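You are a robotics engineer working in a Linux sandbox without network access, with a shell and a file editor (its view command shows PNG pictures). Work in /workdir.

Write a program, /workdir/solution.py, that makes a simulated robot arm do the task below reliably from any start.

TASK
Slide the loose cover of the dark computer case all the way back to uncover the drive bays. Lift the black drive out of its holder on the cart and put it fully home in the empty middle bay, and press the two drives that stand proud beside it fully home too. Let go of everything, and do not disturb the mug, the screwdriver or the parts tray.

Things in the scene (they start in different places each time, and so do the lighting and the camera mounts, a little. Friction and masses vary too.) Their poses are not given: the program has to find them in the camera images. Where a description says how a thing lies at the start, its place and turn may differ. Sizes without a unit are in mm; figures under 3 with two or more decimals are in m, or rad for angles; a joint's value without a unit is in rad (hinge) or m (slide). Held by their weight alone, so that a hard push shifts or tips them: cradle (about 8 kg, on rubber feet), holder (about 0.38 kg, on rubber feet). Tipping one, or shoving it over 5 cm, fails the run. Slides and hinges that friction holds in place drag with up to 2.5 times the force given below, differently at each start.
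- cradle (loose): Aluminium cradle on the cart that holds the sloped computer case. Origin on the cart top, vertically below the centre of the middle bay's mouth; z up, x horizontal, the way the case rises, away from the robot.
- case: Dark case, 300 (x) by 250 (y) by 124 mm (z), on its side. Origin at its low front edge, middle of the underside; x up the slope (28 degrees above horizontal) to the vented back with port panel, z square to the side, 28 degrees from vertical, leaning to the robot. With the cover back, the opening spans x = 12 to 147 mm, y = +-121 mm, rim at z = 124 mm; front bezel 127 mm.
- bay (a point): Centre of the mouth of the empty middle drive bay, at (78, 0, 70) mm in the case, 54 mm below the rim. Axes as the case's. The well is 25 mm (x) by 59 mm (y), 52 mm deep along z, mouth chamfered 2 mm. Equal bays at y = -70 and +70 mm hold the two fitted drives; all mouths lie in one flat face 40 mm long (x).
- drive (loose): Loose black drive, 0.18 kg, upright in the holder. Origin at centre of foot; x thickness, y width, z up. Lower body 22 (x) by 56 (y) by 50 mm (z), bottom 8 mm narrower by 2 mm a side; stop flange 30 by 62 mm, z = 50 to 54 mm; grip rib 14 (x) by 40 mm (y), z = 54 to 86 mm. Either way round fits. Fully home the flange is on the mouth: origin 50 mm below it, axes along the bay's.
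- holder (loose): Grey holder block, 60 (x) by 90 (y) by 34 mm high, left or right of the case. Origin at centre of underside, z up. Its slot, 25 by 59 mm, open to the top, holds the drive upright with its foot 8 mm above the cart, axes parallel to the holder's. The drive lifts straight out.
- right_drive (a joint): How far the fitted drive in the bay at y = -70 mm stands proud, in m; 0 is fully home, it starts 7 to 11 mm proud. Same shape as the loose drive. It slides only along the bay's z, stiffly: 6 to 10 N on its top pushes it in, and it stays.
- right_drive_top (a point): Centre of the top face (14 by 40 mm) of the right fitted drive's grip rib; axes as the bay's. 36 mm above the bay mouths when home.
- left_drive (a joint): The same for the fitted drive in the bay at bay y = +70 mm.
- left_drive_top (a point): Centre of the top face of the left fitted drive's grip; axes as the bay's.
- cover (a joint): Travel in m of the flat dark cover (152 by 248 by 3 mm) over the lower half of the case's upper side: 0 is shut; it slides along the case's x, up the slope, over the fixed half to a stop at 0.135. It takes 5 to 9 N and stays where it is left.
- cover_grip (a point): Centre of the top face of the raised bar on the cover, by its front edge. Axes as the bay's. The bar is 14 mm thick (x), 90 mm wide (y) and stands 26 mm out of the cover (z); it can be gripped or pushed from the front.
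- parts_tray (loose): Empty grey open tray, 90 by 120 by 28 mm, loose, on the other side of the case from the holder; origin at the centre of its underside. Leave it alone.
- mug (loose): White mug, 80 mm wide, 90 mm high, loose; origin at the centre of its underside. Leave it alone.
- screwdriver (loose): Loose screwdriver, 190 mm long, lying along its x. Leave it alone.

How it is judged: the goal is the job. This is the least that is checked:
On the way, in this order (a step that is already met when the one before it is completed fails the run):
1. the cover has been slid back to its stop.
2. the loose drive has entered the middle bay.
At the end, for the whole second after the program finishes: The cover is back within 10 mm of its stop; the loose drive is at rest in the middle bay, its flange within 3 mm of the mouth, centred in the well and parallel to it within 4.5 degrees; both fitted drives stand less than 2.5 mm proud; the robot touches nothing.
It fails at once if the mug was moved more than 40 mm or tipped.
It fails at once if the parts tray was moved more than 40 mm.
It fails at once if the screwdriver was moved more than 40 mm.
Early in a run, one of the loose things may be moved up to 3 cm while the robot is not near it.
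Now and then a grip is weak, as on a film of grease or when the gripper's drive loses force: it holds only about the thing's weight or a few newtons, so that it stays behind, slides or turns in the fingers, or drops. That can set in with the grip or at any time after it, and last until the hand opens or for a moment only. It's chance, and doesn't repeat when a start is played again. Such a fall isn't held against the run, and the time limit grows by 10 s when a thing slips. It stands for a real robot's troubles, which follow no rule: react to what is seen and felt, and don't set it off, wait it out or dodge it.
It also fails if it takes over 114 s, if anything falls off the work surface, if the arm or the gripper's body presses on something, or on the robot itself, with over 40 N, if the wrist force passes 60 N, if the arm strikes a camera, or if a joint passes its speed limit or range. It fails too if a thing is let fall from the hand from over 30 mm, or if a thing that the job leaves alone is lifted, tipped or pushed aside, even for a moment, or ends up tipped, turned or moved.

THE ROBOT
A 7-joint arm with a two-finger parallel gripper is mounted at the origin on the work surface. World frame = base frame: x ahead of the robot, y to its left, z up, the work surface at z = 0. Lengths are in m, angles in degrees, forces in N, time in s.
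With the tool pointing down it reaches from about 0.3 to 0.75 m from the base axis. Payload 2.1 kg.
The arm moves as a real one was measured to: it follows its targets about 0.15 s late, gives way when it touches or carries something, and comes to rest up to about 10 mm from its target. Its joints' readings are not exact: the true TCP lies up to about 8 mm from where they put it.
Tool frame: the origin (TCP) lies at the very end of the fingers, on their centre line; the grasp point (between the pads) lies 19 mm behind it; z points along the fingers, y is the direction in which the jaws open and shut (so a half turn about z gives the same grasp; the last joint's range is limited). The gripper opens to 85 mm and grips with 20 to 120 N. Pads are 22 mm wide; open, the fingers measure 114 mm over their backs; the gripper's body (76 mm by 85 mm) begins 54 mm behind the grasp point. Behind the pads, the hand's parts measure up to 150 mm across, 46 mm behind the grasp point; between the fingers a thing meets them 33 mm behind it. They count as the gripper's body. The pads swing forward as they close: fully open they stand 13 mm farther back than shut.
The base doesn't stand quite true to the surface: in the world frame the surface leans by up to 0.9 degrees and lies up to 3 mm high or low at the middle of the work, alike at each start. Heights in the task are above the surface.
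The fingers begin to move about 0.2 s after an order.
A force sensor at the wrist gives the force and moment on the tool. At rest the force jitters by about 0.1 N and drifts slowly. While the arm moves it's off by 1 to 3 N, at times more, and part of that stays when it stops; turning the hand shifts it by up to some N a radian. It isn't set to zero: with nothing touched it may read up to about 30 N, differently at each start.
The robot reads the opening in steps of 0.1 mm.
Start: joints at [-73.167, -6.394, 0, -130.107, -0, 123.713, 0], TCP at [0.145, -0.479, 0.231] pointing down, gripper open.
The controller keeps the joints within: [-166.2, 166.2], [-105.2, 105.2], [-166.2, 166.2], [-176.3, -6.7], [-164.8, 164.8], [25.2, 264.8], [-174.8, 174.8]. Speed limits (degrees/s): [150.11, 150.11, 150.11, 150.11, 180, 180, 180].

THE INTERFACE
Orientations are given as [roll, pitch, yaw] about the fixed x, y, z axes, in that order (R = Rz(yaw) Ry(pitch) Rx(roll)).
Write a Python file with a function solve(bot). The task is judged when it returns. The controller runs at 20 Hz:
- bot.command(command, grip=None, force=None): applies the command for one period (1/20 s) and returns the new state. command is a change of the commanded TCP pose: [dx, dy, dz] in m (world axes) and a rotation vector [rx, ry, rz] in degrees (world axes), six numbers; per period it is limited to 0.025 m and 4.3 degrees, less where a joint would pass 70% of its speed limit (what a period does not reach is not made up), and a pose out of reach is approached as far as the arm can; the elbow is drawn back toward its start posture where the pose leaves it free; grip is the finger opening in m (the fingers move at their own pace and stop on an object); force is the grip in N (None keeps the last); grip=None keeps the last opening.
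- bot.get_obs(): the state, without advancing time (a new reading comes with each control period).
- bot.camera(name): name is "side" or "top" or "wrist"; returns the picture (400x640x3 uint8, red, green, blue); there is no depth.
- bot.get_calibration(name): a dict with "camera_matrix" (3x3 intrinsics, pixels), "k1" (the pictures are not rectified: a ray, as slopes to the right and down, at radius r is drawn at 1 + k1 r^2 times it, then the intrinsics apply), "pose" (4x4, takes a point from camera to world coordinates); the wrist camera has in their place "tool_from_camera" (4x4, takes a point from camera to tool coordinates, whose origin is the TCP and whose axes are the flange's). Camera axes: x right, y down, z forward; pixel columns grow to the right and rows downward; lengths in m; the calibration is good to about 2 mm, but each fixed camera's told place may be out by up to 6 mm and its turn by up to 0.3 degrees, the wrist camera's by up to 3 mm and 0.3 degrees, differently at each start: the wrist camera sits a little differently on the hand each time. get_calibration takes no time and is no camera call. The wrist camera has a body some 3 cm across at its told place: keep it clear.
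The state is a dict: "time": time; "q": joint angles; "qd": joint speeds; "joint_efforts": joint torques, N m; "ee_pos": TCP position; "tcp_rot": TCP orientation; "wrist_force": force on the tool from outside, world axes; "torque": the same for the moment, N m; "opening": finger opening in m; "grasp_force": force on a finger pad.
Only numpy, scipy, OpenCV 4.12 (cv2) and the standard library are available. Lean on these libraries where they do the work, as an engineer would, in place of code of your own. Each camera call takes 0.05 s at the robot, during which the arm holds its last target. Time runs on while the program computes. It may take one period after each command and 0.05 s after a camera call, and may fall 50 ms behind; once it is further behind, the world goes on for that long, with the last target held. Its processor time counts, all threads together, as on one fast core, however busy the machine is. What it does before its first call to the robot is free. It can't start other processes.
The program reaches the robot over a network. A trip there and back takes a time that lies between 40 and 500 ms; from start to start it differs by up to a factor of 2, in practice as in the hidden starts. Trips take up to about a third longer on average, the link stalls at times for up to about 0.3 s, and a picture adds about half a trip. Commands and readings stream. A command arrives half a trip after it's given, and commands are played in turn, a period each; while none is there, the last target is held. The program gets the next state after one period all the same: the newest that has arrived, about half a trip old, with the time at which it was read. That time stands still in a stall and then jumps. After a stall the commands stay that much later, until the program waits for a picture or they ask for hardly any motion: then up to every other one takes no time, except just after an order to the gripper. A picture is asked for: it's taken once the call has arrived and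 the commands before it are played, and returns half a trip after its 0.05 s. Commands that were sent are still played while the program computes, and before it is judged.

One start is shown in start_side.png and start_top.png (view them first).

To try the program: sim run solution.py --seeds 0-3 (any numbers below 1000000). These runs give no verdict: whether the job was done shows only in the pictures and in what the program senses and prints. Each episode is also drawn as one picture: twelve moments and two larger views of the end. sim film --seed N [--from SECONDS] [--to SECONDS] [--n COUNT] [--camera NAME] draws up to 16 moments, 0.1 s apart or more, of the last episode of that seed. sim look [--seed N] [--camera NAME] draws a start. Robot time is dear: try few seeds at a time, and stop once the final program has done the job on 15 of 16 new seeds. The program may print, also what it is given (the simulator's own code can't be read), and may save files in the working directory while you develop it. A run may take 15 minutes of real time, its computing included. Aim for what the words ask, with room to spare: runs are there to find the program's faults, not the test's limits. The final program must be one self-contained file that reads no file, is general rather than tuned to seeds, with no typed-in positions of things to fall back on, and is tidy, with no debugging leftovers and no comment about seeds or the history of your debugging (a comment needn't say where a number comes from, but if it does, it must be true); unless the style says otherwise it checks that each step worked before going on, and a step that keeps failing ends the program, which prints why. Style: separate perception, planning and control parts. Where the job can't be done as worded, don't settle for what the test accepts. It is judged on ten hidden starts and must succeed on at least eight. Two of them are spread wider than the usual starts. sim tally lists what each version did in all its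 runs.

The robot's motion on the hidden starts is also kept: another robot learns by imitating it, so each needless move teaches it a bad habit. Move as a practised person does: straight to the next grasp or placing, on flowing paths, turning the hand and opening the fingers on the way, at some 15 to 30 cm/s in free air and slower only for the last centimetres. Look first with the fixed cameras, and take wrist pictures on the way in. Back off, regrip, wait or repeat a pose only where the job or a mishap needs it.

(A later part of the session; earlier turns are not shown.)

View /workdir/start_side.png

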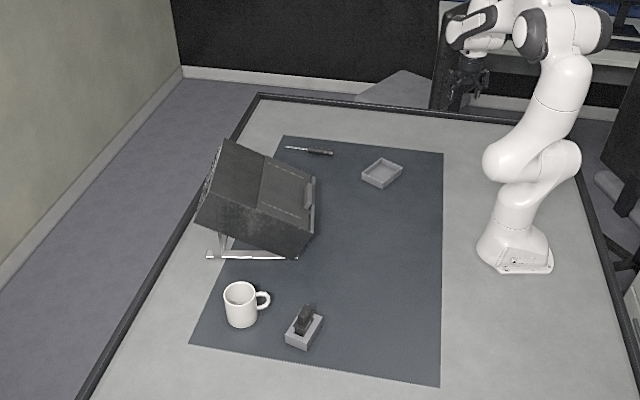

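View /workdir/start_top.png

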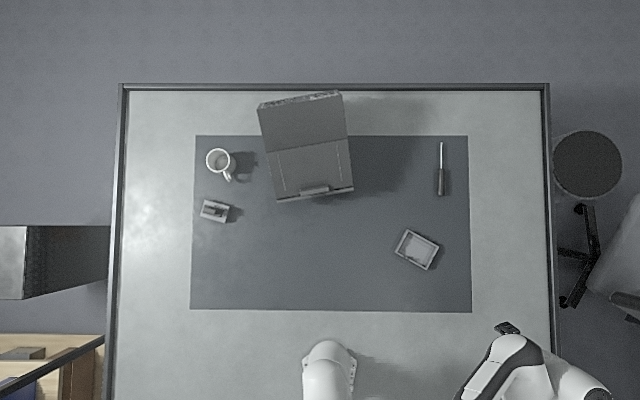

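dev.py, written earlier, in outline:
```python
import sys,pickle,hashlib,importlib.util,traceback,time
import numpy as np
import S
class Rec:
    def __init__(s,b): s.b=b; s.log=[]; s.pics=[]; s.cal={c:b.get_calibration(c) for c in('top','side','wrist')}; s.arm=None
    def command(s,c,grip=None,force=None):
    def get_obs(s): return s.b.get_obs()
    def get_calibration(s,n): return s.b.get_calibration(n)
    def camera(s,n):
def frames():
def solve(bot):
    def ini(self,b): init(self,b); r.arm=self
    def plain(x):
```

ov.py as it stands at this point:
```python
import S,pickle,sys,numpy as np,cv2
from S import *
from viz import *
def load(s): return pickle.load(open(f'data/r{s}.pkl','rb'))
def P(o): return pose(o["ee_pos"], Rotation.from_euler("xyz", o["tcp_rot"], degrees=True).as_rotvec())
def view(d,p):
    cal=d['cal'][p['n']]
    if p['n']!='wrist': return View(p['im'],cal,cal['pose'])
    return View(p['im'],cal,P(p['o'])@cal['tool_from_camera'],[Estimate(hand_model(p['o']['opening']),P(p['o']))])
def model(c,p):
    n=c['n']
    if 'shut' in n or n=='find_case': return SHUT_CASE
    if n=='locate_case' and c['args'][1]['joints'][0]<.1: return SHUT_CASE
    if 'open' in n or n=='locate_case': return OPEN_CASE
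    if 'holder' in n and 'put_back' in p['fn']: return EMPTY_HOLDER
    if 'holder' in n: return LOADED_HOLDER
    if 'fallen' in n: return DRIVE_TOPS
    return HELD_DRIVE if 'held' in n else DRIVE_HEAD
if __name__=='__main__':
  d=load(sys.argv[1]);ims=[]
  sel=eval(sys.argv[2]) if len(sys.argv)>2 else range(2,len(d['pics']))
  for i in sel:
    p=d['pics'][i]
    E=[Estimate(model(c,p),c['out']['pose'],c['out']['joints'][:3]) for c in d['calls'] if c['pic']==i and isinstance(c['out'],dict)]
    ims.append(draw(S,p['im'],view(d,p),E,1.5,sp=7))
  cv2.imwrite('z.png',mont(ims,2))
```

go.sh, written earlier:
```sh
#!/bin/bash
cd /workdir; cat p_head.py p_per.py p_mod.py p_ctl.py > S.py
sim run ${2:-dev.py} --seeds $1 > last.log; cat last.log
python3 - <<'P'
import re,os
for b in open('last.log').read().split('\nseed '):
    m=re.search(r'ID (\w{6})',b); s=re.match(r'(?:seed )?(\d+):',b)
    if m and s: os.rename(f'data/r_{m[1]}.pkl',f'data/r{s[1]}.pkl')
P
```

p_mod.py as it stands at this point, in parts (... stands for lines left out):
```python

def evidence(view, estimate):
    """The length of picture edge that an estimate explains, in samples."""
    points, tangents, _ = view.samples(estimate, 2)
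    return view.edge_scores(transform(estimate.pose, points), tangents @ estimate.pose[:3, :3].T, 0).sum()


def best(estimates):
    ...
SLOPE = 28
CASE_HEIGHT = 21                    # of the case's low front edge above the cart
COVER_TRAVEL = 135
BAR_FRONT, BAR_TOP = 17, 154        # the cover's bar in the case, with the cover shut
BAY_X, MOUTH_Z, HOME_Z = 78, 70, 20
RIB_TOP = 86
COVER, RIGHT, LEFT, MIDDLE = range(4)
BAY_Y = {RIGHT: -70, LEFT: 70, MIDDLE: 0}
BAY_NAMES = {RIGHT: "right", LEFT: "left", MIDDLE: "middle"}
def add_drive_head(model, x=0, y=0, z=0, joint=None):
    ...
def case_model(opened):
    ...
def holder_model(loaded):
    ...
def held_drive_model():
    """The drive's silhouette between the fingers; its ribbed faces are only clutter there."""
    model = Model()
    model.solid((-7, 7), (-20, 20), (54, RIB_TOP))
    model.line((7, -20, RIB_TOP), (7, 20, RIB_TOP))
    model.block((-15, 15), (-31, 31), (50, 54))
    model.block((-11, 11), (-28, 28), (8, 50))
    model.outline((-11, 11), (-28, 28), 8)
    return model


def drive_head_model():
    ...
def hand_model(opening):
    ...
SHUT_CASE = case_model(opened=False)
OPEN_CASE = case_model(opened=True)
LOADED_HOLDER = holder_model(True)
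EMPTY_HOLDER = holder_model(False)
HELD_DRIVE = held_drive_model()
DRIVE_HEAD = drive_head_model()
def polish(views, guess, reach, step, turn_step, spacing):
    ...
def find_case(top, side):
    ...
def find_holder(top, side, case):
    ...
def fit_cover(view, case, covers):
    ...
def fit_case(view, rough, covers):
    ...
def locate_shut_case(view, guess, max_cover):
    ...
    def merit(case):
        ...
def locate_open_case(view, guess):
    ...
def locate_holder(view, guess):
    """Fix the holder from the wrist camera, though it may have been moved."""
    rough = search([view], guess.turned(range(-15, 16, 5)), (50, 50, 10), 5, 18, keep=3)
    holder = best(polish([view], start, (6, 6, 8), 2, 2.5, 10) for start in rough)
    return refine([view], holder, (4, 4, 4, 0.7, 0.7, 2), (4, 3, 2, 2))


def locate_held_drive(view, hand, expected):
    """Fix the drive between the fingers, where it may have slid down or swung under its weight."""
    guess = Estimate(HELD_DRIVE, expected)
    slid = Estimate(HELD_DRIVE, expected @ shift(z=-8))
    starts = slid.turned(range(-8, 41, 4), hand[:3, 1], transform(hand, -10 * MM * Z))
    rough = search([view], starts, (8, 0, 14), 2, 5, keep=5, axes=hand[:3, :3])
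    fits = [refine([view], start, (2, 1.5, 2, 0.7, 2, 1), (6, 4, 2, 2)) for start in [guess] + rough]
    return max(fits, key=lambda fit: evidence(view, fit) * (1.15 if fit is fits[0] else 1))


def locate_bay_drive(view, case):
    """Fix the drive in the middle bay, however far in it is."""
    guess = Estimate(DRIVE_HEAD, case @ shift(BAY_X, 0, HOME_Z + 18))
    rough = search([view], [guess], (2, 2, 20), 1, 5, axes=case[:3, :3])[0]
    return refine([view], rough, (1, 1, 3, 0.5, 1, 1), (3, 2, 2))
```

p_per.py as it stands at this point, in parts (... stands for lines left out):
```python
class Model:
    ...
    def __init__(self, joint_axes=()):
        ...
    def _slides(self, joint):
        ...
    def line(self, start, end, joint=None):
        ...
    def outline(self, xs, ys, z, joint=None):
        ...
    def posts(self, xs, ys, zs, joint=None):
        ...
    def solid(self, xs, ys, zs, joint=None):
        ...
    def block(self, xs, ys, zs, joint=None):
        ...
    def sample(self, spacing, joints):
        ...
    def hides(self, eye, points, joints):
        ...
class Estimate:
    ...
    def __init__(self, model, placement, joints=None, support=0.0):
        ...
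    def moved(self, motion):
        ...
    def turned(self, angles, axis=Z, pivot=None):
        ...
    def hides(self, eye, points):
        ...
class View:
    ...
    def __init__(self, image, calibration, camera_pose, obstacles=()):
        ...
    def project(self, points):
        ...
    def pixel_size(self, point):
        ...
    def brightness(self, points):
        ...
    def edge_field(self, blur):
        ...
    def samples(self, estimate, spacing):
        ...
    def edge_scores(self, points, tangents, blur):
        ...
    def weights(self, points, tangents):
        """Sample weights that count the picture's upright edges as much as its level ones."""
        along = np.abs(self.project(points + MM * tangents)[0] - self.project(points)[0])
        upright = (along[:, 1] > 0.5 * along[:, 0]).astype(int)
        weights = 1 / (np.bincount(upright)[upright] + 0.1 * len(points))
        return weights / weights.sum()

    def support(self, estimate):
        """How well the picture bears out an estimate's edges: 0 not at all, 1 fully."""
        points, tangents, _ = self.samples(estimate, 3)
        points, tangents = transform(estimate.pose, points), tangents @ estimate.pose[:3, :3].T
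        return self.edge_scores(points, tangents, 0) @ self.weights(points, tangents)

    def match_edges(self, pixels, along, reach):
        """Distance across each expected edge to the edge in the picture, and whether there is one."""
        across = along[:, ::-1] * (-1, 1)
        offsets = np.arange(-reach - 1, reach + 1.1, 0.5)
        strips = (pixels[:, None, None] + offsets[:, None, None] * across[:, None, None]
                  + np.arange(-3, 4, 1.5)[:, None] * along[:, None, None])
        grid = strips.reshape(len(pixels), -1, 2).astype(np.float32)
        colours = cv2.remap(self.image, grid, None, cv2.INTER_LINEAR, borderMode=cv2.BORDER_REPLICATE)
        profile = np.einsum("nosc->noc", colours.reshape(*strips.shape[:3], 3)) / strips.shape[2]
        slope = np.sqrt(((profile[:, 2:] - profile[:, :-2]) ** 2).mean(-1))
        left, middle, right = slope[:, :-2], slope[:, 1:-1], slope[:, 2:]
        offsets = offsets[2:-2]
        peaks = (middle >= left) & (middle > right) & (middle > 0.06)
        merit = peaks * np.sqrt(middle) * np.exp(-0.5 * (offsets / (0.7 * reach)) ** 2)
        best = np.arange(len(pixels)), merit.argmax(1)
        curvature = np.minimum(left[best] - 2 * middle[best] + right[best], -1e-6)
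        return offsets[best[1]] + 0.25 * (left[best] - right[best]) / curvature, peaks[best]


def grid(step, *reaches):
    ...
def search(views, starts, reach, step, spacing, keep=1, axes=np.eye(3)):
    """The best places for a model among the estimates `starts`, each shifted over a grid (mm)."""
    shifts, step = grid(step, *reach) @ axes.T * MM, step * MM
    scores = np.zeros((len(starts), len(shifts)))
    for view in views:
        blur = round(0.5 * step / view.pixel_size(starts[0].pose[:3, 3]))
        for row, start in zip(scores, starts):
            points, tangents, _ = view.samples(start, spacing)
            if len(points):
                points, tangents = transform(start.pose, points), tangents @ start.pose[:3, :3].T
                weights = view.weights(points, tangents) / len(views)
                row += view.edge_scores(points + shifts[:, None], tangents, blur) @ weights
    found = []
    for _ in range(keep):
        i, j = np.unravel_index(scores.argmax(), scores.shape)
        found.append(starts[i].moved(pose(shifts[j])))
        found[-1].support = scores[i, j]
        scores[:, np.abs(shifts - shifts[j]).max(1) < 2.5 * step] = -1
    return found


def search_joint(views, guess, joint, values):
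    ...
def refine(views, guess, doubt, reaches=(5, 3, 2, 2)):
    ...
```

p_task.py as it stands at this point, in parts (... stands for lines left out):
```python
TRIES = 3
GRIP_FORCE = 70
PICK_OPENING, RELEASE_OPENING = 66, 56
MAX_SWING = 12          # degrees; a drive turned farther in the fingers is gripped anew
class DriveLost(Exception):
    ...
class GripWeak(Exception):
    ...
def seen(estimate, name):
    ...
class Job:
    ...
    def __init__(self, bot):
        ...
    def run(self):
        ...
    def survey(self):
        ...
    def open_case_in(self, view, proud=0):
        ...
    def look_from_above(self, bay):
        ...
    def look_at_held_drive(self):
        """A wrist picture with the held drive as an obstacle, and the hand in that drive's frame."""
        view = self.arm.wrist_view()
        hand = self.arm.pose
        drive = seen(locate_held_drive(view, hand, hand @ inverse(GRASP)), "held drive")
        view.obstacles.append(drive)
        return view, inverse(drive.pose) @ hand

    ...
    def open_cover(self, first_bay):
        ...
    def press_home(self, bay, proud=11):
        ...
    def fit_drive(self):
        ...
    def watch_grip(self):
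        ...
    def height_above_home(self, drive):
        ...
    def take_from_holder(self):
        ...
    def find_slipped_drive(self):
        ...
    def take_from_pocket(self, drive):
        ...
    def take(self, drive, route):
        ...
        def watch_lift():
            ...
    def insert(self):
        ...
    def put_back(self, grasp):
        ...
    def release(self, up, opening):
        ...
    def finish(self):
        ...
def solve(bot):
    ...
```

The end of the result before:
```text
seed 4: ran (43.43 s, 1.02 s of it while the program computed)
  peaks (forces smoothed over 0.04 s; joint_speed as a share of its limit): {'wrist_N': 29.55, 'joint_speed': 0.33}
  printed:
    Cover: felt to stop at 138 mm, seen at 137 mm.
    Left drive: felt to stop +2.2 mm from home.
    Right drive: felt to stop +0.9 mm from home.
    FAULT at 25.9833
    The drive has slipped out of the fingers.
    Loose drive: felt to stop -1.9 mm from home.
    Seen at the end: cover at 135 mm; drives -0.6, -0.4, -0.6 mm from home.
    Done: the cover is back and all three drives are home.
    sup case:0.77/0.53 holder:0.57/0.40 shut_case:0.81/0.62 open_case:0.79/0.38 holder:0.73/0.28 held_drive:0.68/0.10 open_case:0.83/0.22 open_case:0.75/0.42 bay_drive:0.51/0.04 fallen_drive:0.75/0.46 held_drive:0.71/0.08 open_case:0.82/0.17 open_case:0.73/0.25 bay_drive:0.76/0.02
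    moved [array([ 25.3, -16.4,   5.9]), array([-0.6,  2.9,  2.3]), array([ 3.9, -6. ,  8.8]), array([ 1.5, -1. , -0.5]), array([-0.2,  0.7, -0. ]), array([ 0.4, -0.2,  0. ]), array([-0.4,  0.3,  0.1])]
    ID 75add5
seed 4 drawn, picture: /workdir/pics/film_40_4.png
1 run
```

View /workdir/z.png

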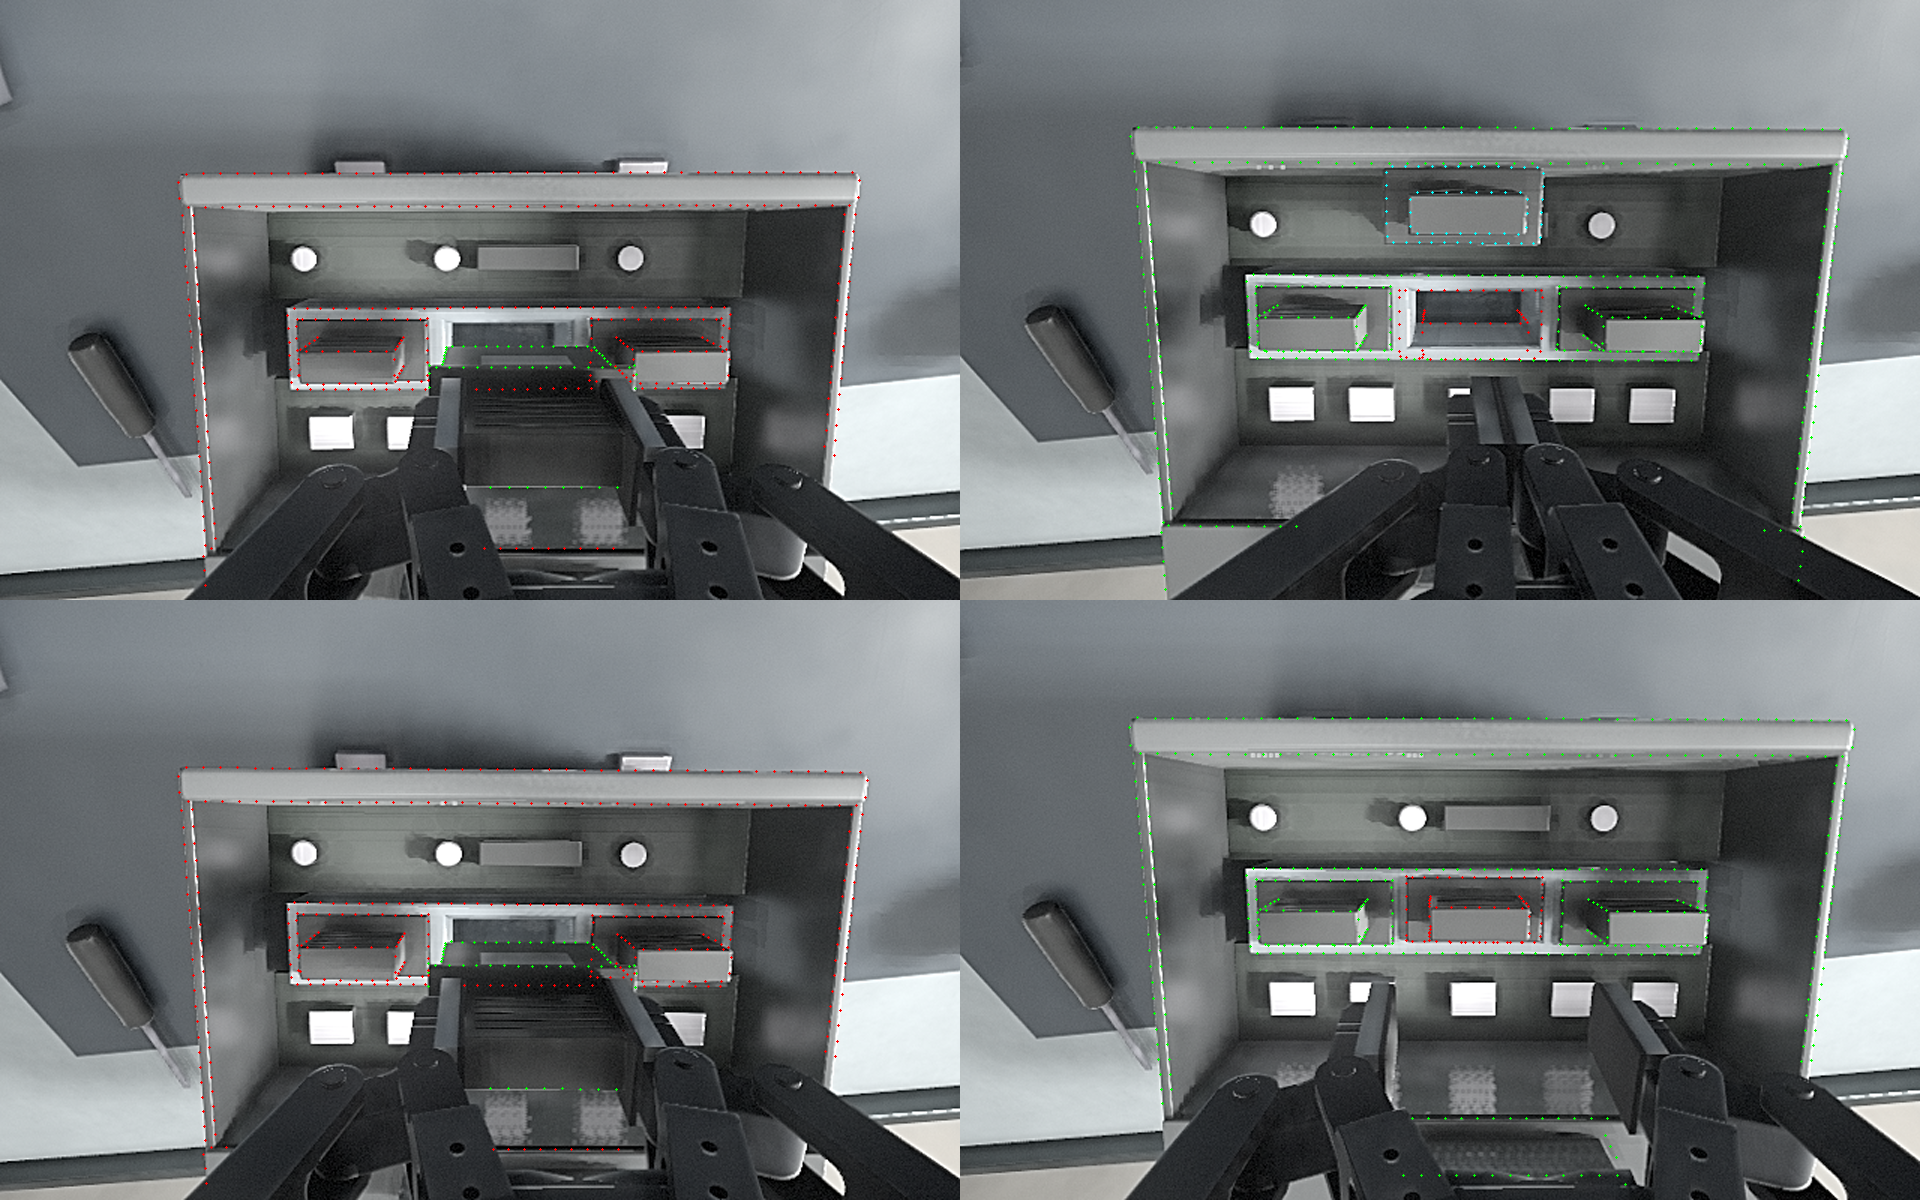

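```bash
cd /workdir; cat > askew.py <<'E'
import sys; sys.path.insert(0,'/workdir')
import dev,S,numpy as np
G2=S.hand_at(np.eye(4),0,0,72,-17)@S.shift(z=10); D=S.inverse(S.GRASP)@G2; n=[0,0]
a,b=S.route_to_grasp,S.route_from_holder
def rg(d):
    n[0]+=1; r=a(d); return [(p@D,v) for p,v in r] if n[0]==1 else r
def rh(c,h):
    n[1]+=1; r=b(c,h); return [(p@D,v) for p,v in r[:2]]+r[2:] if n[1]==1 else r
S.route_to_grasp,S.route_from_holder=rg,rh
solve=dev.solve
E
cp data/r8.pkl data/keep_r8.pkl; ./go.sh 8 askew.py; cp data/r8.pkl data/r907.pkl; cp data/keep_r8.pkl data/r8.pkl; python3 ov.py 907 "range(5,min(9,len(d['pics'])))"
```

View /workdir/z.png

```text
seed 8: ran (41.08 s, 1.27 s of it while the program computed)
  peaks (forces smoothed over 0.04 s; joint_speed as a share of its limit): {'wrist_N': 29.47, 'joint_speed': 0.36}
  printed:
    Cover: felt to stop at 136 mm, seen at 134 mm.
    Right drive: felt to stop -1.0 mm from home.
    Left drive: felt to stop +1.1 mm from home.
    Loose drive: felt to stop +28.9 mm from home.
    Loose drive: felt to stop +25.0 mm from home.
    Loose drive: felt to stop +24.9 mm from home.
    Stopped: the drive does not go into the middle bay.
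    sup case:0.71/0.36 holder:0.56/0.25 shut_case:0.74/0.66 open_case:0.79/0.19 holder:0.75/0.36 held_drive:0.38/0.09 open_case:0.68/0.21 held_drive:0.45/0.24 open_case:0.72/0.18 held_drive:0.47/0.09 open_case:0.70/0.18
    moved [array([26.1,  4.4,  3.6]), array([1.2, 1.7, 0.2]), array([9.9, 5.3, 3.4]), array([ 0.1, -0.2, -0.9]), array([-2.4,  1.9,  2.3]), array([-0.1, -0.3, -0. ])]
    ID 5f4479
seed 8 drawn, picture: /workdir/pics/film_41_8.png
1 run
```

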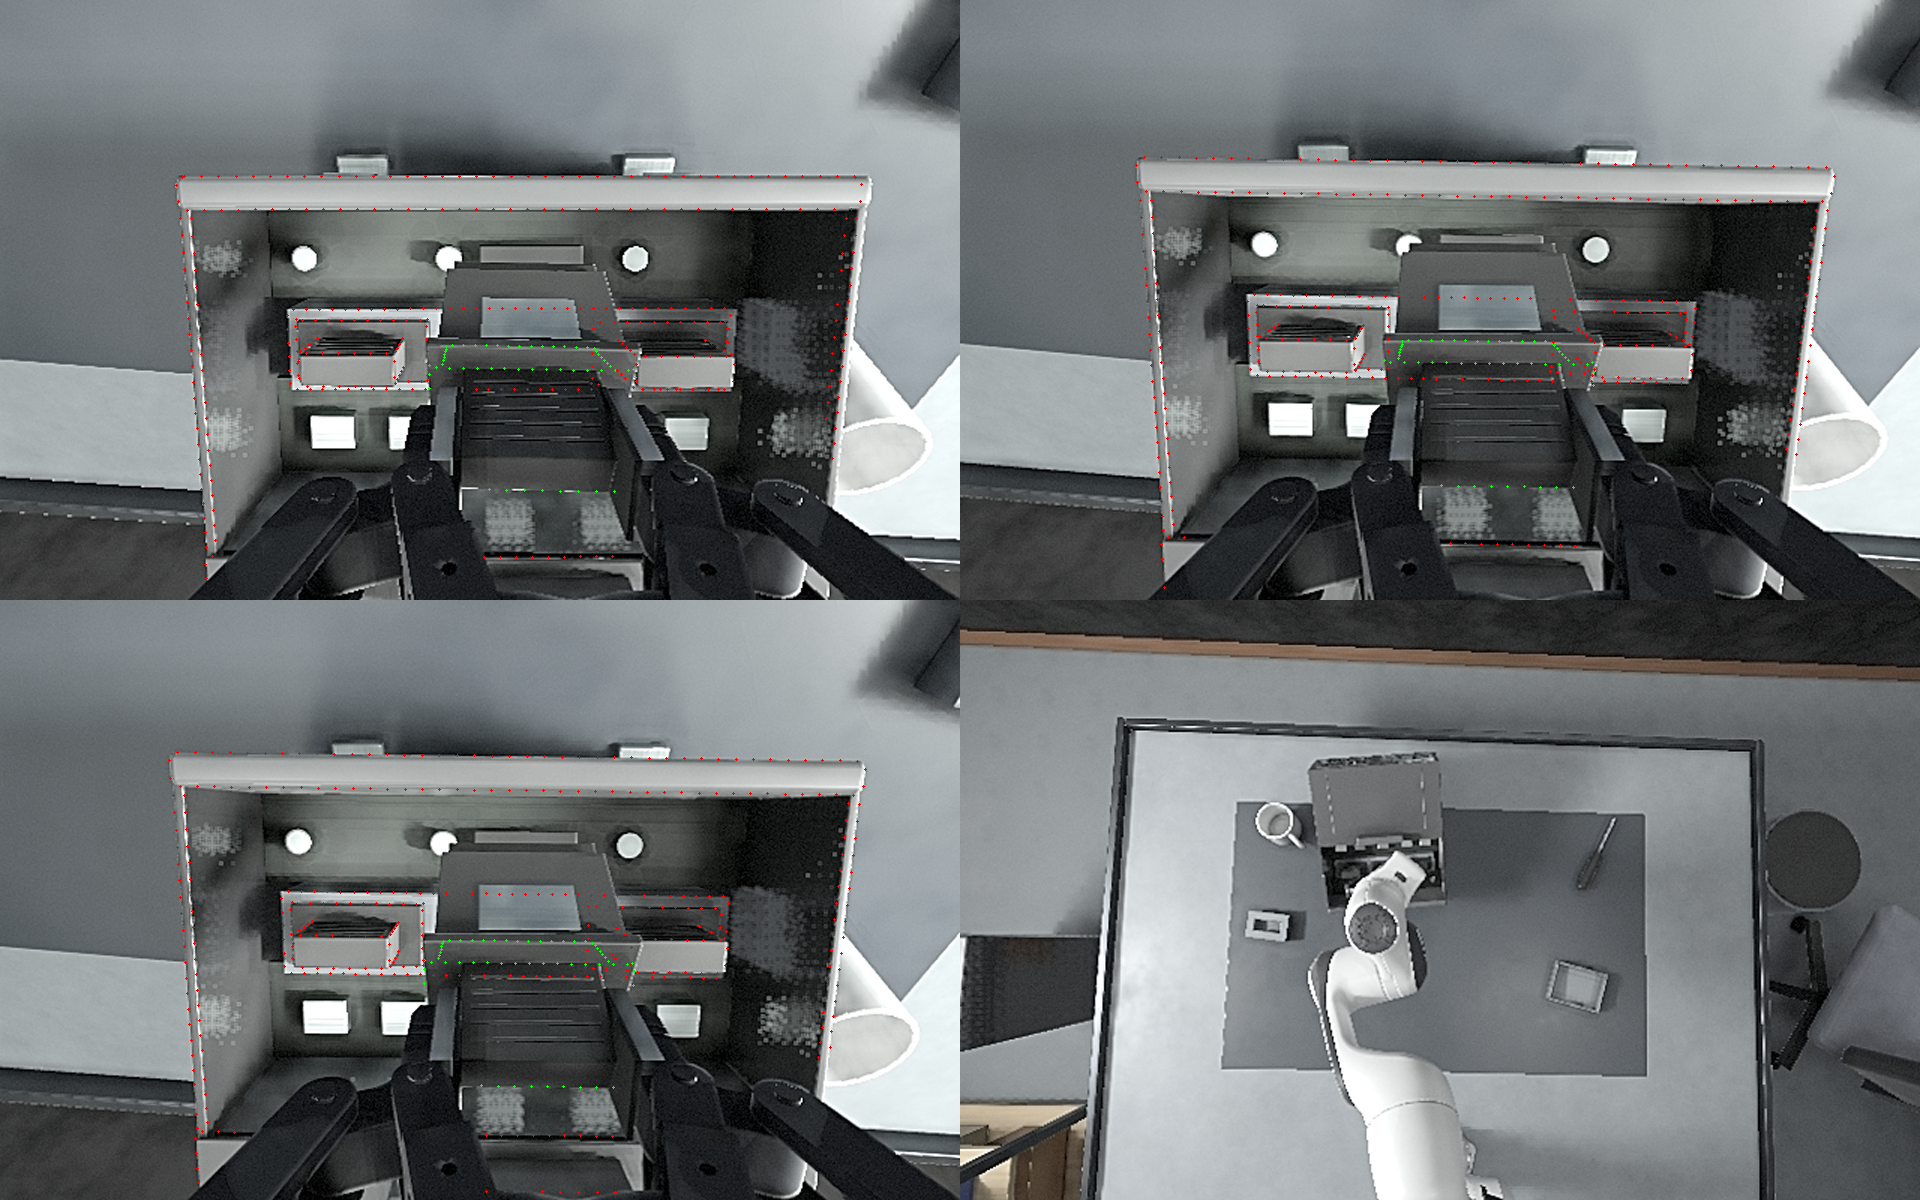

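```bash
cd /workdir; cat > t18.py <<'E'
from ov import *
np.set_printoptions(precision=1,suppress=True,linewidth=220)
G2=hand_at(np.eye(4),0,0,72,-17)@shift(z=10)
d=load(907);p=d['pics'][5];v=view(d,p);hand=P(p['o']);expected=hand@inverse(GRASP)
def show(n,e):
    r=difference(inverse(expected)@e.pose,np.eye(4)); print(n,r[:3]*1e3,np.degrees(r[3:]),round(e.support,2),round(v.support(e),2),round(evidence(v,e)))
t=Estimate(HELD_DRIVE,hand@inverse(G2));show('true',t);tr=refine([v],t,(2,1.5,2,.7,2,1),(6,4,2,2));show('trueref',tr)
slid=Estimate(HELD_DRIVE,expected@shift(z=-8))
starts=slid.turned(range(-16,41,4),hand[:3,1],transform(hand,-10*MM*Z))
show('s0',starts[0]);show('s-1',starts[-1])
for r in search([v],starts,(8,0,14),2,5,keep=5,axes=hand[:3,:3]): show('rough',r);show('   fit',refine([v],r,(2,1.5,2,.7,2,1),(6,4,2,2)))
cv2.imwrite('z.png',draw(S,p['im'],v,[t,tr],2.5,sp=4)[300:900,500:1200])
E
python3 t18.py
```

View /workdir/z.png

```text
true [-33.9   0.    4. ] [ 0. 27. -0.] 0.0 0.46 131
trueref [-34.1   0.9   4.6] [ 0.6 27.7 -1.2] 0.64 0.64 154
s0 [-21.   -0.   -5.4] [-0. 16. -0.] 0.0 0.32 73
s-1 [48.6  0.  10.6] [  0. -40.   0.] 0.0 0.07 4
rough [33.8  0.  -8.9] [  0. -32.   0.] 0.55 0.24 49
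   fit [34.6 -1.1 -8.2] [  0.2 -33.   -0.1] 0.41 0.41 58
rough [30.9  0.  -2.3] [  0. -32.   0.] 0.53 0.26 51
   fit [29.  -0.4 -2.8] [  0.3 -30.8  -0.6] 0.51 0.51 76
rough [40.1  0.  -7.4] [  0. -28.   0.] 0.47 0.73 67
   fit [39.6  0.  -6.8] [  0.2 -28.   -1. ] 0.57 0.57 69
rough [54.8  0.  19.6] [  0. -36.   0.] 0.47 0.22 23
   fit [54.5  0.  17.7] [  0.1 -34.8  -0.4] 0.35 0.35 33
rough [ 25.5   0.  -17.1] [  0. -20.   0.] 0.43 0.55 87
   fit [ 25.9  -1.5 -18.7] [  0.4 -19.8  -0.8] 0.63 0.63 90
```

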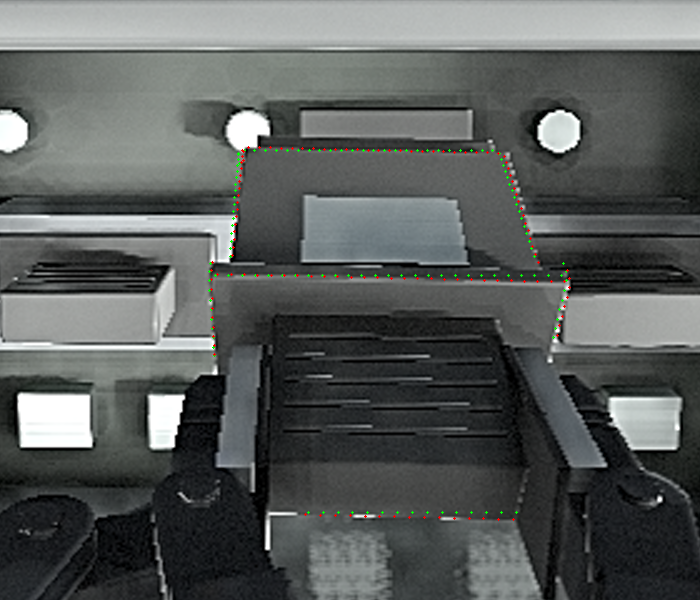

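```bash
cd /workdir; python3 - <<'E'
s=open('p_mod.py').read()
a=s.index("def locate_held_drive"); b=s.index("def locate_bay_drive")
s=s[:a]+'''def locate_held_drive(view, expected):
    """Fix the drive between the fingers, where it may have slid down or swung under its weight."""
    guess = Estimate(HELD_DRIVE, expected)
    slid = Estimate(HELD_DRIVE, expected @ shift(z=-8))
    starts = slid.turned(range(-10, 36, 5), expected[:3, 1], transform(expected, 70 * MM * Z))
    roughs = [search([view], [start], (6, 0, 14), 2, 5, axes=expected[:3, :3])[0] for start in starts]
    fits = [refine([view], start, (2, 1.5, 2, 0.7, 2, 1), (6, 4, 2, 2)) for start in [guess] + roughs]
    # The length of edge explained decides, with a lead for the drive being where it was gripped.
    return max(fits, key=lambda fit: view.evidence(fit) * (1.15 if fit is fits[0] else 1))


'''+s[b:]
a=s.index("def evidence"); b=s.index("def best")
s=s[:a]+s[b:]
open('p_mod.py','w').write(s)
s=open('p_per.py').read()
a=s.index("    def support("); b=s.index("    def match_edges")
s=s[:a]+'''    def world_samples(self, estimate, spacing):
        points, tangents, _ = self.samples(estimate, spacing)
        return transform(estimate.pose, points), tangents @ estimate.pose[:3, :3].T

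    def support(self, estimate):
        """How well the picture bears out an estimate's edges: 0 not at all, 1 fully."""
        samples = self.world_samples(estimate, 3)
        return self.edge_scores(*samples, 0) @ self.weights(*samples)

    def evidence(self, estimate):
        """The length of picture edge that an estimate explains, in samples."""
        return self.edge_scores(*self.world_samples(estimate, 2), 0).sum()

'''+s[b:]
s=s.replace('''            points, tangents, _ = view.samples(start, spacing)
            if len(points):
                points, tangents = transform(start.pose, points), tangents @ start.pose[:3, :3].T
''','''            points, tangents = view.world_samples(start, spacing)
            if len(points):
''')
open('p_per.py','w').write(s)
s=open('p_task.py').read().replace("locate_held_drive(view, hand, hand @","locate_held_drive(view, hand @");open('p_task.py','w').write(s)
E
cat p_head.py p_per.py p_mod.py p_plan.py p_ctl.py p_task.py > S.py; cat > t19.py <<'E'
from ov import *
import time
np.set_printoptions(precision=1,suppress=True,linewidth=220)
for s in sys.argv[1:]:
  d=load(s)
  for k in d['calls']:
    if 'held' in k['n']:
        p=d['pics'][k['pic']];v=view(d,p);hand=P(p['o']);ex=hand@inverse(GRASP);t=time.process_time();e=locate_held_drive(v,ex);t=time.process_time()-t
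        n=refine([v],Estimate(HELD_DRIVE,ex),(2, 1.5, 2, 0.7, 2, 1), (6, 4, 2, 2))
        r=difference(inverse(ex)@e.pose,np.eye(4)); print(s,k['pic'],r[:3]*1e3,np.degrees(r[3:]),round(e.support,2),round(v.evidence(e)),'nominal',round(v.evidence(n)),round(t,2))
E
python3 t19.py $(seq 0 11) 902 903 904 906 907
```

```text
0 5 [6.2 0.7 3.3] [ 0.  -4.5  0.7] 0.62 114 nominal 93 0.12
1 5 [ 0.5 -0.5  0.9] [ 0.7 -0.2 -0.4] 0.79 153 nominal 153 0.11
2 5 [0.4 0.9 0.2] [ 0.3 -0.2 -0.1] 0.66 116 nominal 116 0.12
3 5 [0.2 0.9 1.2] [ 0.2 -0.1 -0.5] 0.71 136 nominal 136 0.12
4 5 [ 1.9  0.9 -0.8] [ 0.5 -0.9 -0.1] 0.69 139 nominal 139 0.11
5 6 [-10.9   0.8  -2.8] [-0.4  5.5 -0.8] 0.86 178 nominal 63 0.12
6 5 [-0.4  1.3  0.6] [ 0.1 -0.1 -0.2] 0.75 151 nominal 151 0.12
7 6 [ 1.1 -1.5  1.6] [-0.4 -0.5  0.3] 0.82 152 nominal 152 0.12
8 5 [0.9 0.5 1. ] [ 0.4 -0.7 -0.1] 0.75 155 nominal 155 0.11
9 5 [ 0.3  0.8 -0.5] [-0.5 -0.   0.9] 0.6 122 nominal 122 0.11
9 6 [-12.7   0.4  -6.3] [-0.3 13.6  0.5] 0.56 123 nominal 105 0.12
9 7 [-11.9  -0.   -6.7] [-0.1 13.1  0. ] 0.58 121 nominal 98 0.11
10 5 [ 2.1 -1.   0.4] [ 0.2 -0.4 -0.1] 0.77 145 nominal 145 0.12
11 5 [-0.5  1.8 -0.2] [ 0.  -0.5  0.2] 0.77 152 nominal 152 0.12
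902 5 [0.1 1.  1.7] [-0.1 -0.7  0. ] 0.7 139 nominal 139 0.16
902 6 [ 13.6   0.1 -12.6] [ 0.2 -5.2  0.2] 0.47 107 nominal 74 0.12
902 7 [  7.8   0.5 -20.8] [-0.  -8.5 -0.7] 0.42 117 nominal 55 0.12
903 5 [ 0.5  1.4 -0.2] [ 0.4  0.2 -0.6] 0.72 139 nominal 139 0.12
903 6 [-2.  -0.8  1.7] [-0.7  1.5 -0.4] 0.76 145 nominal 145 0.14
904 5 [ 0.9  0.5 -0.8] [ 0.1 -1.4 -0. ] 0.67 131 nominal 131 0.14
906 5 [1.1 0.7 0.2] [ 0.1 -0.9 -0.1] 0.68 135 nominal 135 0.16
906 7 [-0.8  0.3  0.3] [-0.   0.5 -0.4] 0.71 143 nominal 143 0.16
907 5 [-34.2   0.9   4.5] [ 0.6 27.8 -1.2] 0.62 150 nominal 85 0.15
907 6 [-42.3   0.1   9.9] [ 0.5 33.7 -0.2] 0.75 197 nominal 102 0.16
907 7 [-42.3   0.2  10. ] [ 0.6 33.6 -0.2] 0.77 203 nominal 104 0.15
```

```bash
cd /workdir; cat > t20.py <<'E'
from ov import *
ims=[]
for s,i in [(0,5),(1,5),(2,5),(3,5),(4,5),(5,6),(6,5),(7,6),(8,5),(9,5),(9,6),(9,7),(10,5),(11,5),(907,5),(907,6)]:
    d=load(s);p=d['pics'][i];v=view(d,p);ex=P(p['o'])@inverse(GRASP);e=locate_held_drive(v,ex)
    a=draw(S,p['im'],v,[e],3,sp=8)[470:1030,780:1360].copy();cv2.putText(a,f'{s} {i}',(5,25),0,1,(0,255,255),2);ims.append(a)
cv2.imwrite('z.png',mont(ims,4))
E
python3 t20.py
```

View /workdir/z.png

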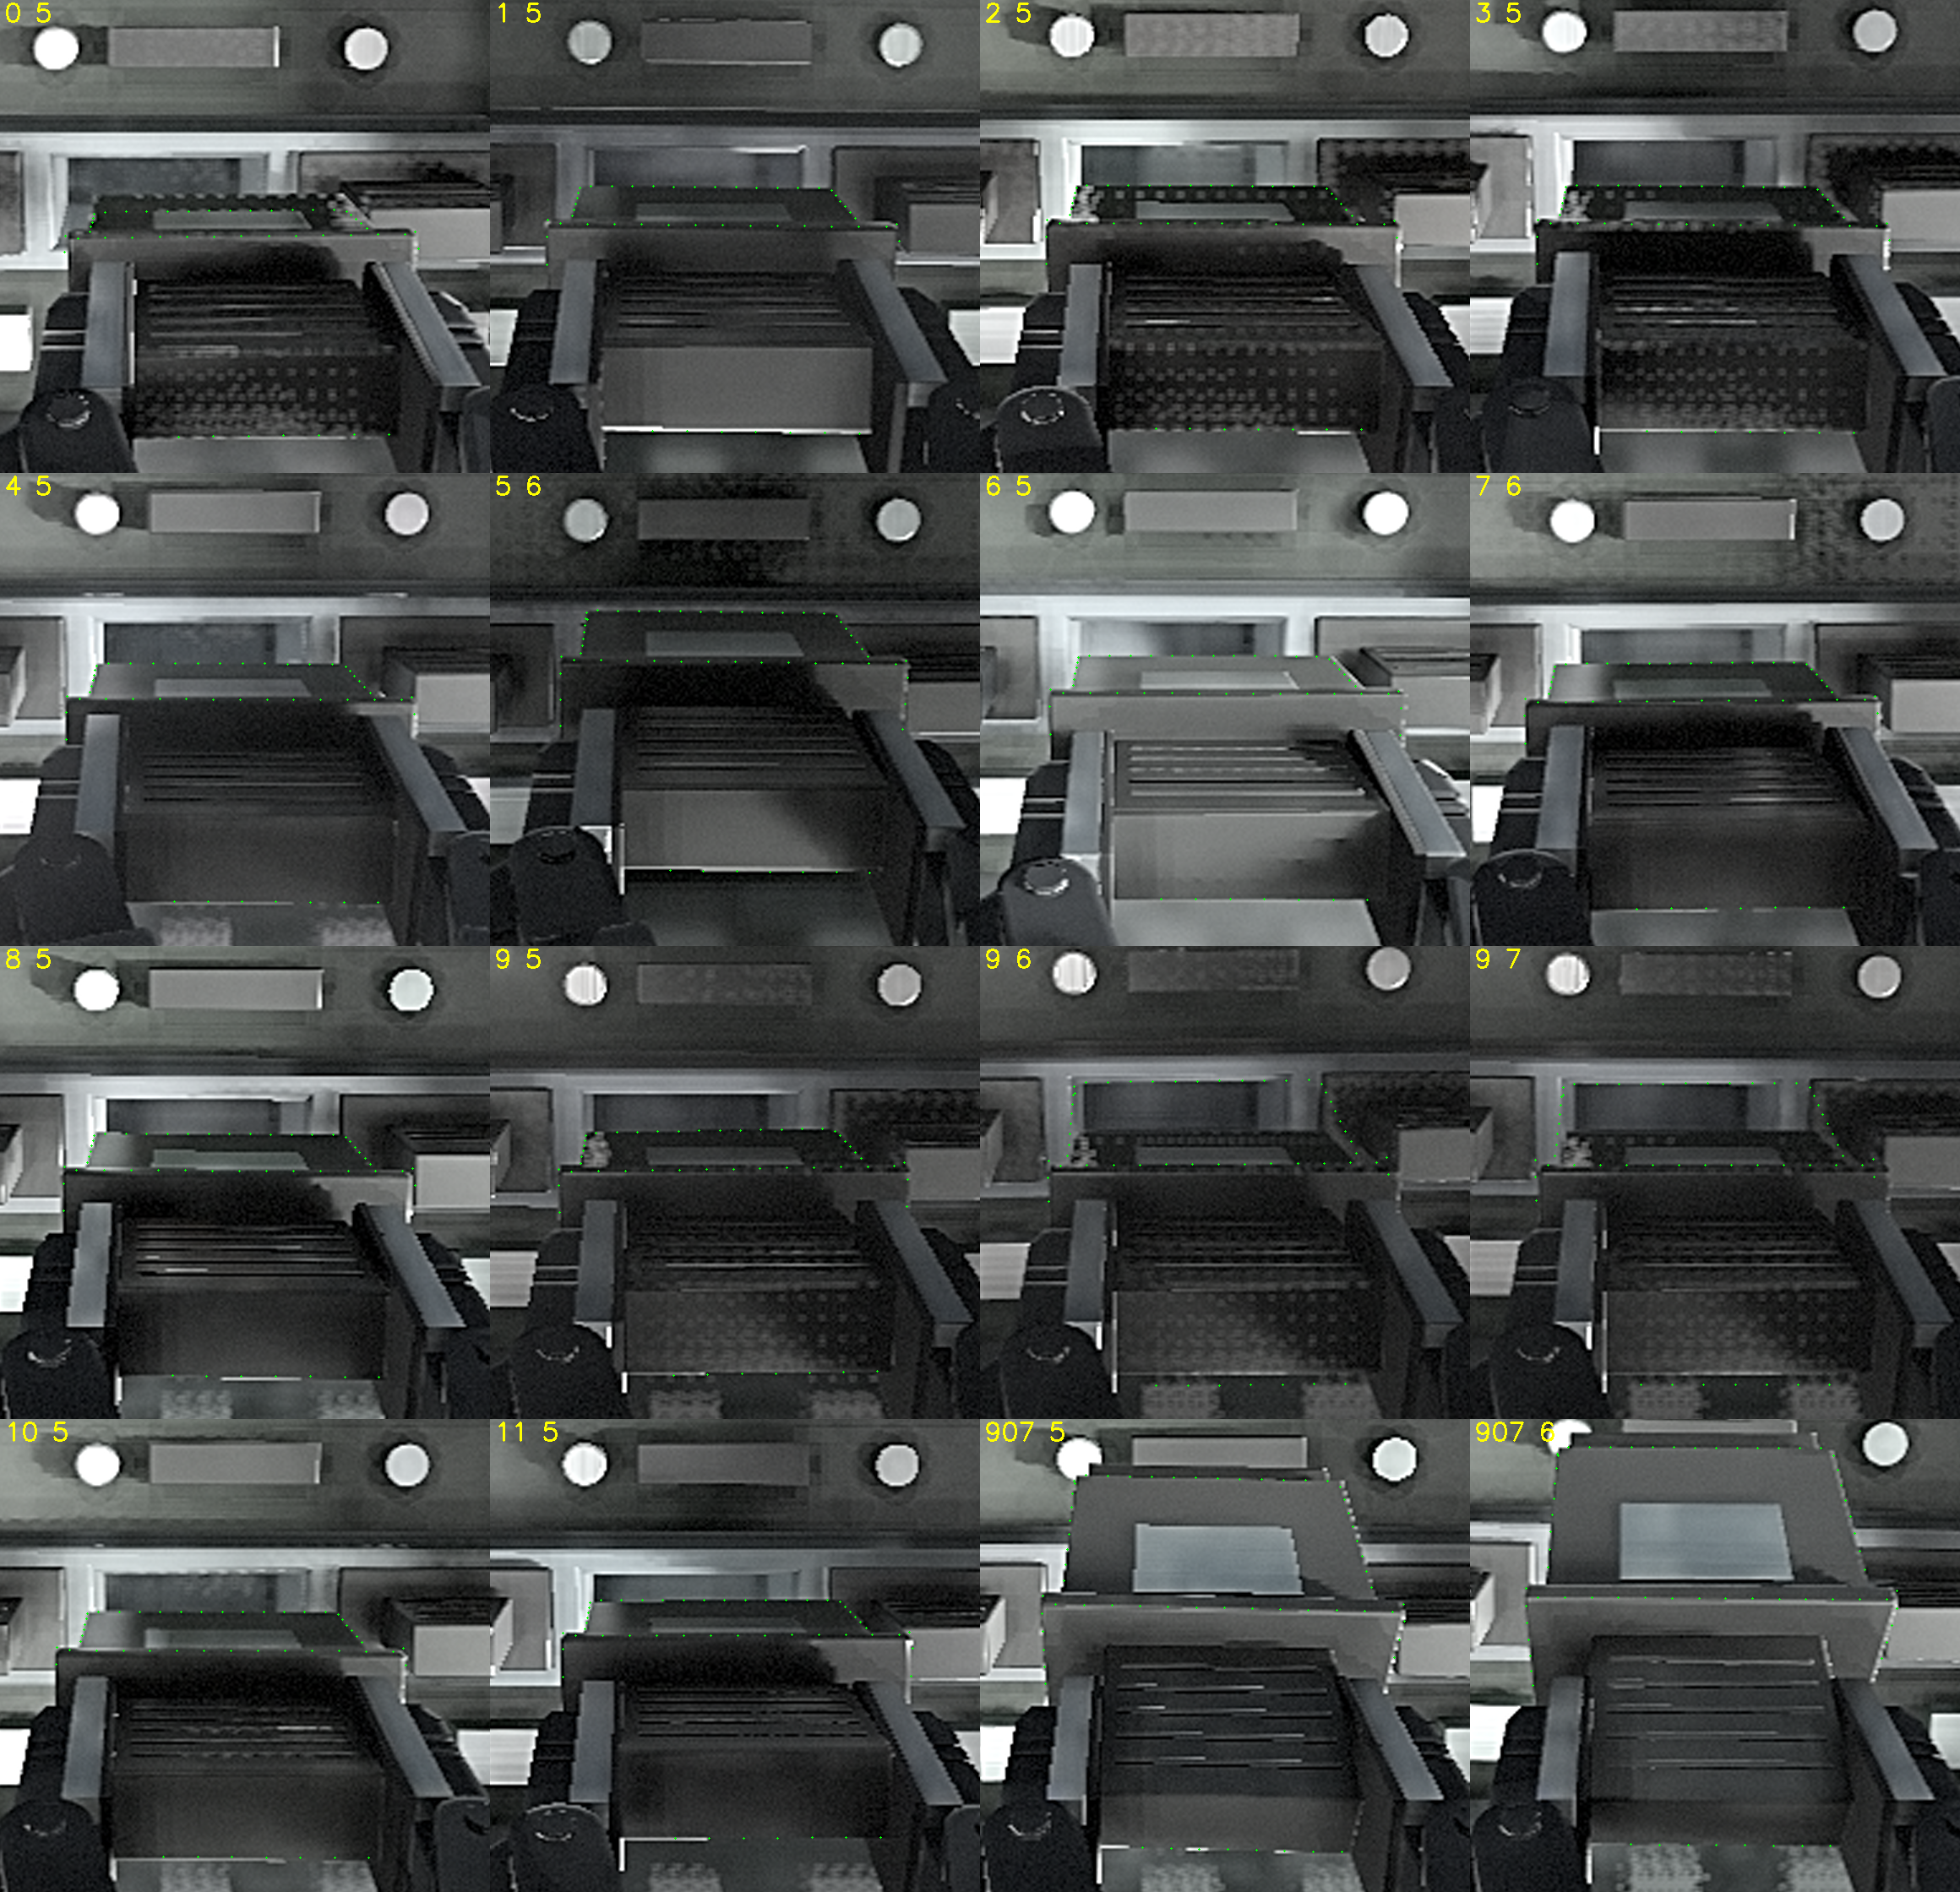

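```bash
cd /workdir; cat > t21.py <<'E'
from ov import *
for s,i in [(907,5),(907,6),(907,7),(5,6),(8,5),(6,5)]:
    d=load(s);p=d['pics'][i];v=view(d,p);e=locate_held_drive(v,P(p['o'])@inverse(GRASP))
    zs=np.arange(10,49,.5);b=np.array([np.median(v.brightness(transform(e.pose,MM*np.array([[-11.2,y,z] for y in range(-10,11)])))) for z in zs]);g=np.gradient(b)
    ys=np.arange(-24,24,.5);c=np.array([np.median(v.brightness(transform(e.pose,MM*np.array([[-11.2,y,z] for z in range(26,32)])))) for y in ys]);h=np.gradient(c)
    print(s,i,'z',zs[g.argmax()],zs[g.argmin()],'y',ys[h.argmax()],ys[h.argmin()])
E
python3 t21.py
```

```text
907 5 z 25.5 45.5 y -15.0 15.5
907 6 z 47.0 46.0 y -15.0 15.0
907 7 z 47.0 46.0 y -15.0 15.0
5 6 z 23.5 39.5 y -15.0 15.5
8 5 z 25.5 39.0 y -15.0 15.0
6 5 z 42.5 37.0 y -14.5 16.5
```

```bash
cd /workdir; python3 - <<'E'
s=open('p_mod.py').read()
s=s.replace('''    model.outline((-11, 11), (-28, 28), 8)
''','''    model.outline((-11, 11), (-28, 28), 8)
    model.line((-11.2, -15, 24), (-11.2, 15, 24))               # the label's lower edge and sides
    model.posts((-11.2,), (-15, 15), (24, 46))
''').replace("(1.15 if","(1.3 if").replace('''"""The drive's silhouette between the fingers; its ribbed faces are only clutter there."""''','''"""The drive's silhouette and label between the fingers; the ribbed faces are only clutter."""''')
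open('p_mod.py','w').write(s)
E
cat p_head.py p_per.py p_mod.py p_plan.py p_ctl.py p_task.py > S.py; sed -i "s/'nominal',/'nominal',round(n.support,2),/" t19.py; python3 t19.py $(seq 0 11) 902 903 904 906 907; echo; sed -i 's/(1.3 if/(1.0 if/' S.py;  python3 t19.py $(seq 0 11) 903 904 906
```

```text
0 5 [ 3.3  1.  -3.2] [ 0.2 -0.1  0.4] 0.53 145 nominal 0.37 94 0.14
1 5 [ 0.5 -0.4  1.2] [ 0.8 -0.3 -0.3] 0.79 188 nominal 0.79 188 0.14
2 5 [0.4 1.  0.4] [ 0.4 -0.2 -0.2] 0.69 158 nominal 0.69 158 0.13
3 5 [0.1 0.8 1.4] [ 0.1 -0.1 -0.4] 0.74 177 nominal 0.74 177 0.14
4 5 [1.6 0.9 1.1] [ 0.2 -1.4  0. ] 0.71 171 nominal 0.71 171 0.14
5 6 [-10.9   0.8  -2.6] [-0.4  5.5 -0.8] 0.83 219 nominal 0.23 61 0.14
6 5 [-1.1  1.7  4. ] [ 0.2 -0.9  0.1] 0.8 195 nominal 0.8 195 0.14
7 6 [ 1.1 -1.5  1.6] [-0.4 -0.5  0.3] 0.79 191 nominal 0.79 191 0.14
8 5 [0.9 0.5 1. ] [ 0.4 -0.7 -0.2] 0.77 195 nominal 0.77 195 0.13
9 5 [-0.1  0.8  1. ] [-0.3 -0.4 -0.1] 0.71 176 nominal 0.71 176 0.14
9 6 [-0.1  0.8  1.3] [-0.4 -0.3 -0.4] 0.61 143 nominal 0.61 143 0.14
9 7 [-0.1  0.8  0.8] [ 0.  -0.1 -0.3] 0.55 135 nominal 0.55 135 0.15
10 5 [ 2.2 -1.1  0.2] [ 0.2 -0.4 -0.1] 0.82 191 nominal 0.82 191 0.13
11 5 [-0.4  1.9  0.1] [ 0.1 -0.7  0.4] 0.73 184 nominal 0.73 184 0.13
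902 5 [0.2 1.  1.9] [-0.1 -0.8  0.1] 0.73 176 nominal 0.73 176 0.13
902 6 [ 0.1 -0.2 -1.9] [ 0.2  0.1 -0.4] 0.33 83 nominal 0.33 83 0.13
902 7 [  7.6  -0.5 -20.7] [ 0.1 -8.5 -0.5] 0.38 115 nominal 0.17 53 0.13
903 5 [0.2 1.3 1.1] [ 0.3 -0.2 -0.3] 0.69 181 nominal 0.69 181 0.19
903 6 [-2.1 -0.8  1.9] [-0.7  1.5 -0.4] 0.8 188 nominal 0.8 188 0.13
904 5 [ 0.9  0.4 -0.7] [ 0.1 -1.4  0. ] 0.7 172 nominal 0.7 172 0.13
906 5 [1.1 0.7 0.3] [ 0.1 -0.9 -0.1] 0.67 165 nominal 0.67 165 0.13
906 7 [-0.8  0.2  0.6] [-0.1  0.4 -0.5] 0.73 186 nominal 0.73 186 0.13
907 5 [-34.2   0.9   4.6] [ 0.6 27.7 -1.2] 0.61 189 nominal 0.34 97 0.13
907 6 [-42.4   0.1  10. ] [ 0.6 33.7 -0.1] 0.78 251 nominal 0.35 103 0.13
907 7 [-42.4   0.1  10. ] [ 0.5 33.6 -0.1] 0.78 254 nominal 0.36 106 0.13

0 5 [ 3.3  1.  -3.2] [ 0.2 -0.1  0.4] 0.53 145 nominal 0.37 94 0.14
1 5 [ 0.4 -0.5  1.5] [ 0.8 -0.3 -0.4] 0.78 191 nominal 0.79 188 0.13
2 5 [-0.   1.   2.7] [ 0.2 -0.9 -0.1] 0.69 160 nominal 0.69 158 0.13
3 5 [0.1 0.8 1.8] [ 0.1 -0.3 -0.4] 0.74 177 nominal 0.74 177 0.13
4 5 [1.6 0.9 1.1] [ 0.2 -1.4  0. ] 0.71 171 nominal 0.71 171 0.13
5 6 [-10.9   0.8  -2.6] [-0.4  5.5 -0.8] 0.83 219 nominal 0.23 61 0.13
6 5 [-1.1  1.7  4. ] [ 0.2 -0.9  0.1] 0.8 195 nominal 0.8 195 0.13
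7 6 [ 1.1 -1.5  1.6] [-0.4 -0.5  0.3] 0.79 191 nominal 0.79 191 0.13
8 5 [0.7 0.5 1.7] [ 0.4 -0.8 -0.1] 0.8 199 nominal 0.77 195 0.13
9 5 [-0.1  0.8  1. ] [-0.3 -0.4 -0.1] 0.71 176 nominal 0.71 176 0.13
9 6 [-0.3  0.6  3.6] [-0.2 -0.9 -0.2] 0.73 172 nominal 0.61 143 0.13
9 7 [-0.7  0.8  4.4] [ 0.1 -0.9 -0.1] 0.67 156 nominal 0.55 135 0.13
10 5 [ 2.2 -1.1  0.2] [ 0.2 -0.4 -0.1] 0.82 191 nominal 0.82 191 0.13
11 5 [-0.4  1.9  0.1] [ 0.1 -0.7  0.4] 0.73 184 nominal 0.73 184 0.13
903 5 [0.2 1.3 1.1] [ 0.3 -0.2 -0.3] 0.69 181 nominal 0.69 181 0.13
903 6 [-2.1 -0.8  1.9] [-0.7  1.5 -0.4] 0.8 188 nominal 0.8 188 0.13
904 5 [ 0.9  0.4 -0.7] [ 0.1 -1.4  0. ] 0.7 172 nominal 0.7 172 0.13
906 5 [1.1 0.7 0.3] [ 0.1 -0.9 -0.1] 0.67 165 nominal 0.67 165 0.14
906 7 [-0.8  0.2  0.6] [-0.1  0.4 -0.5] 0.73 186 nominal 0.73 186 0.13
```

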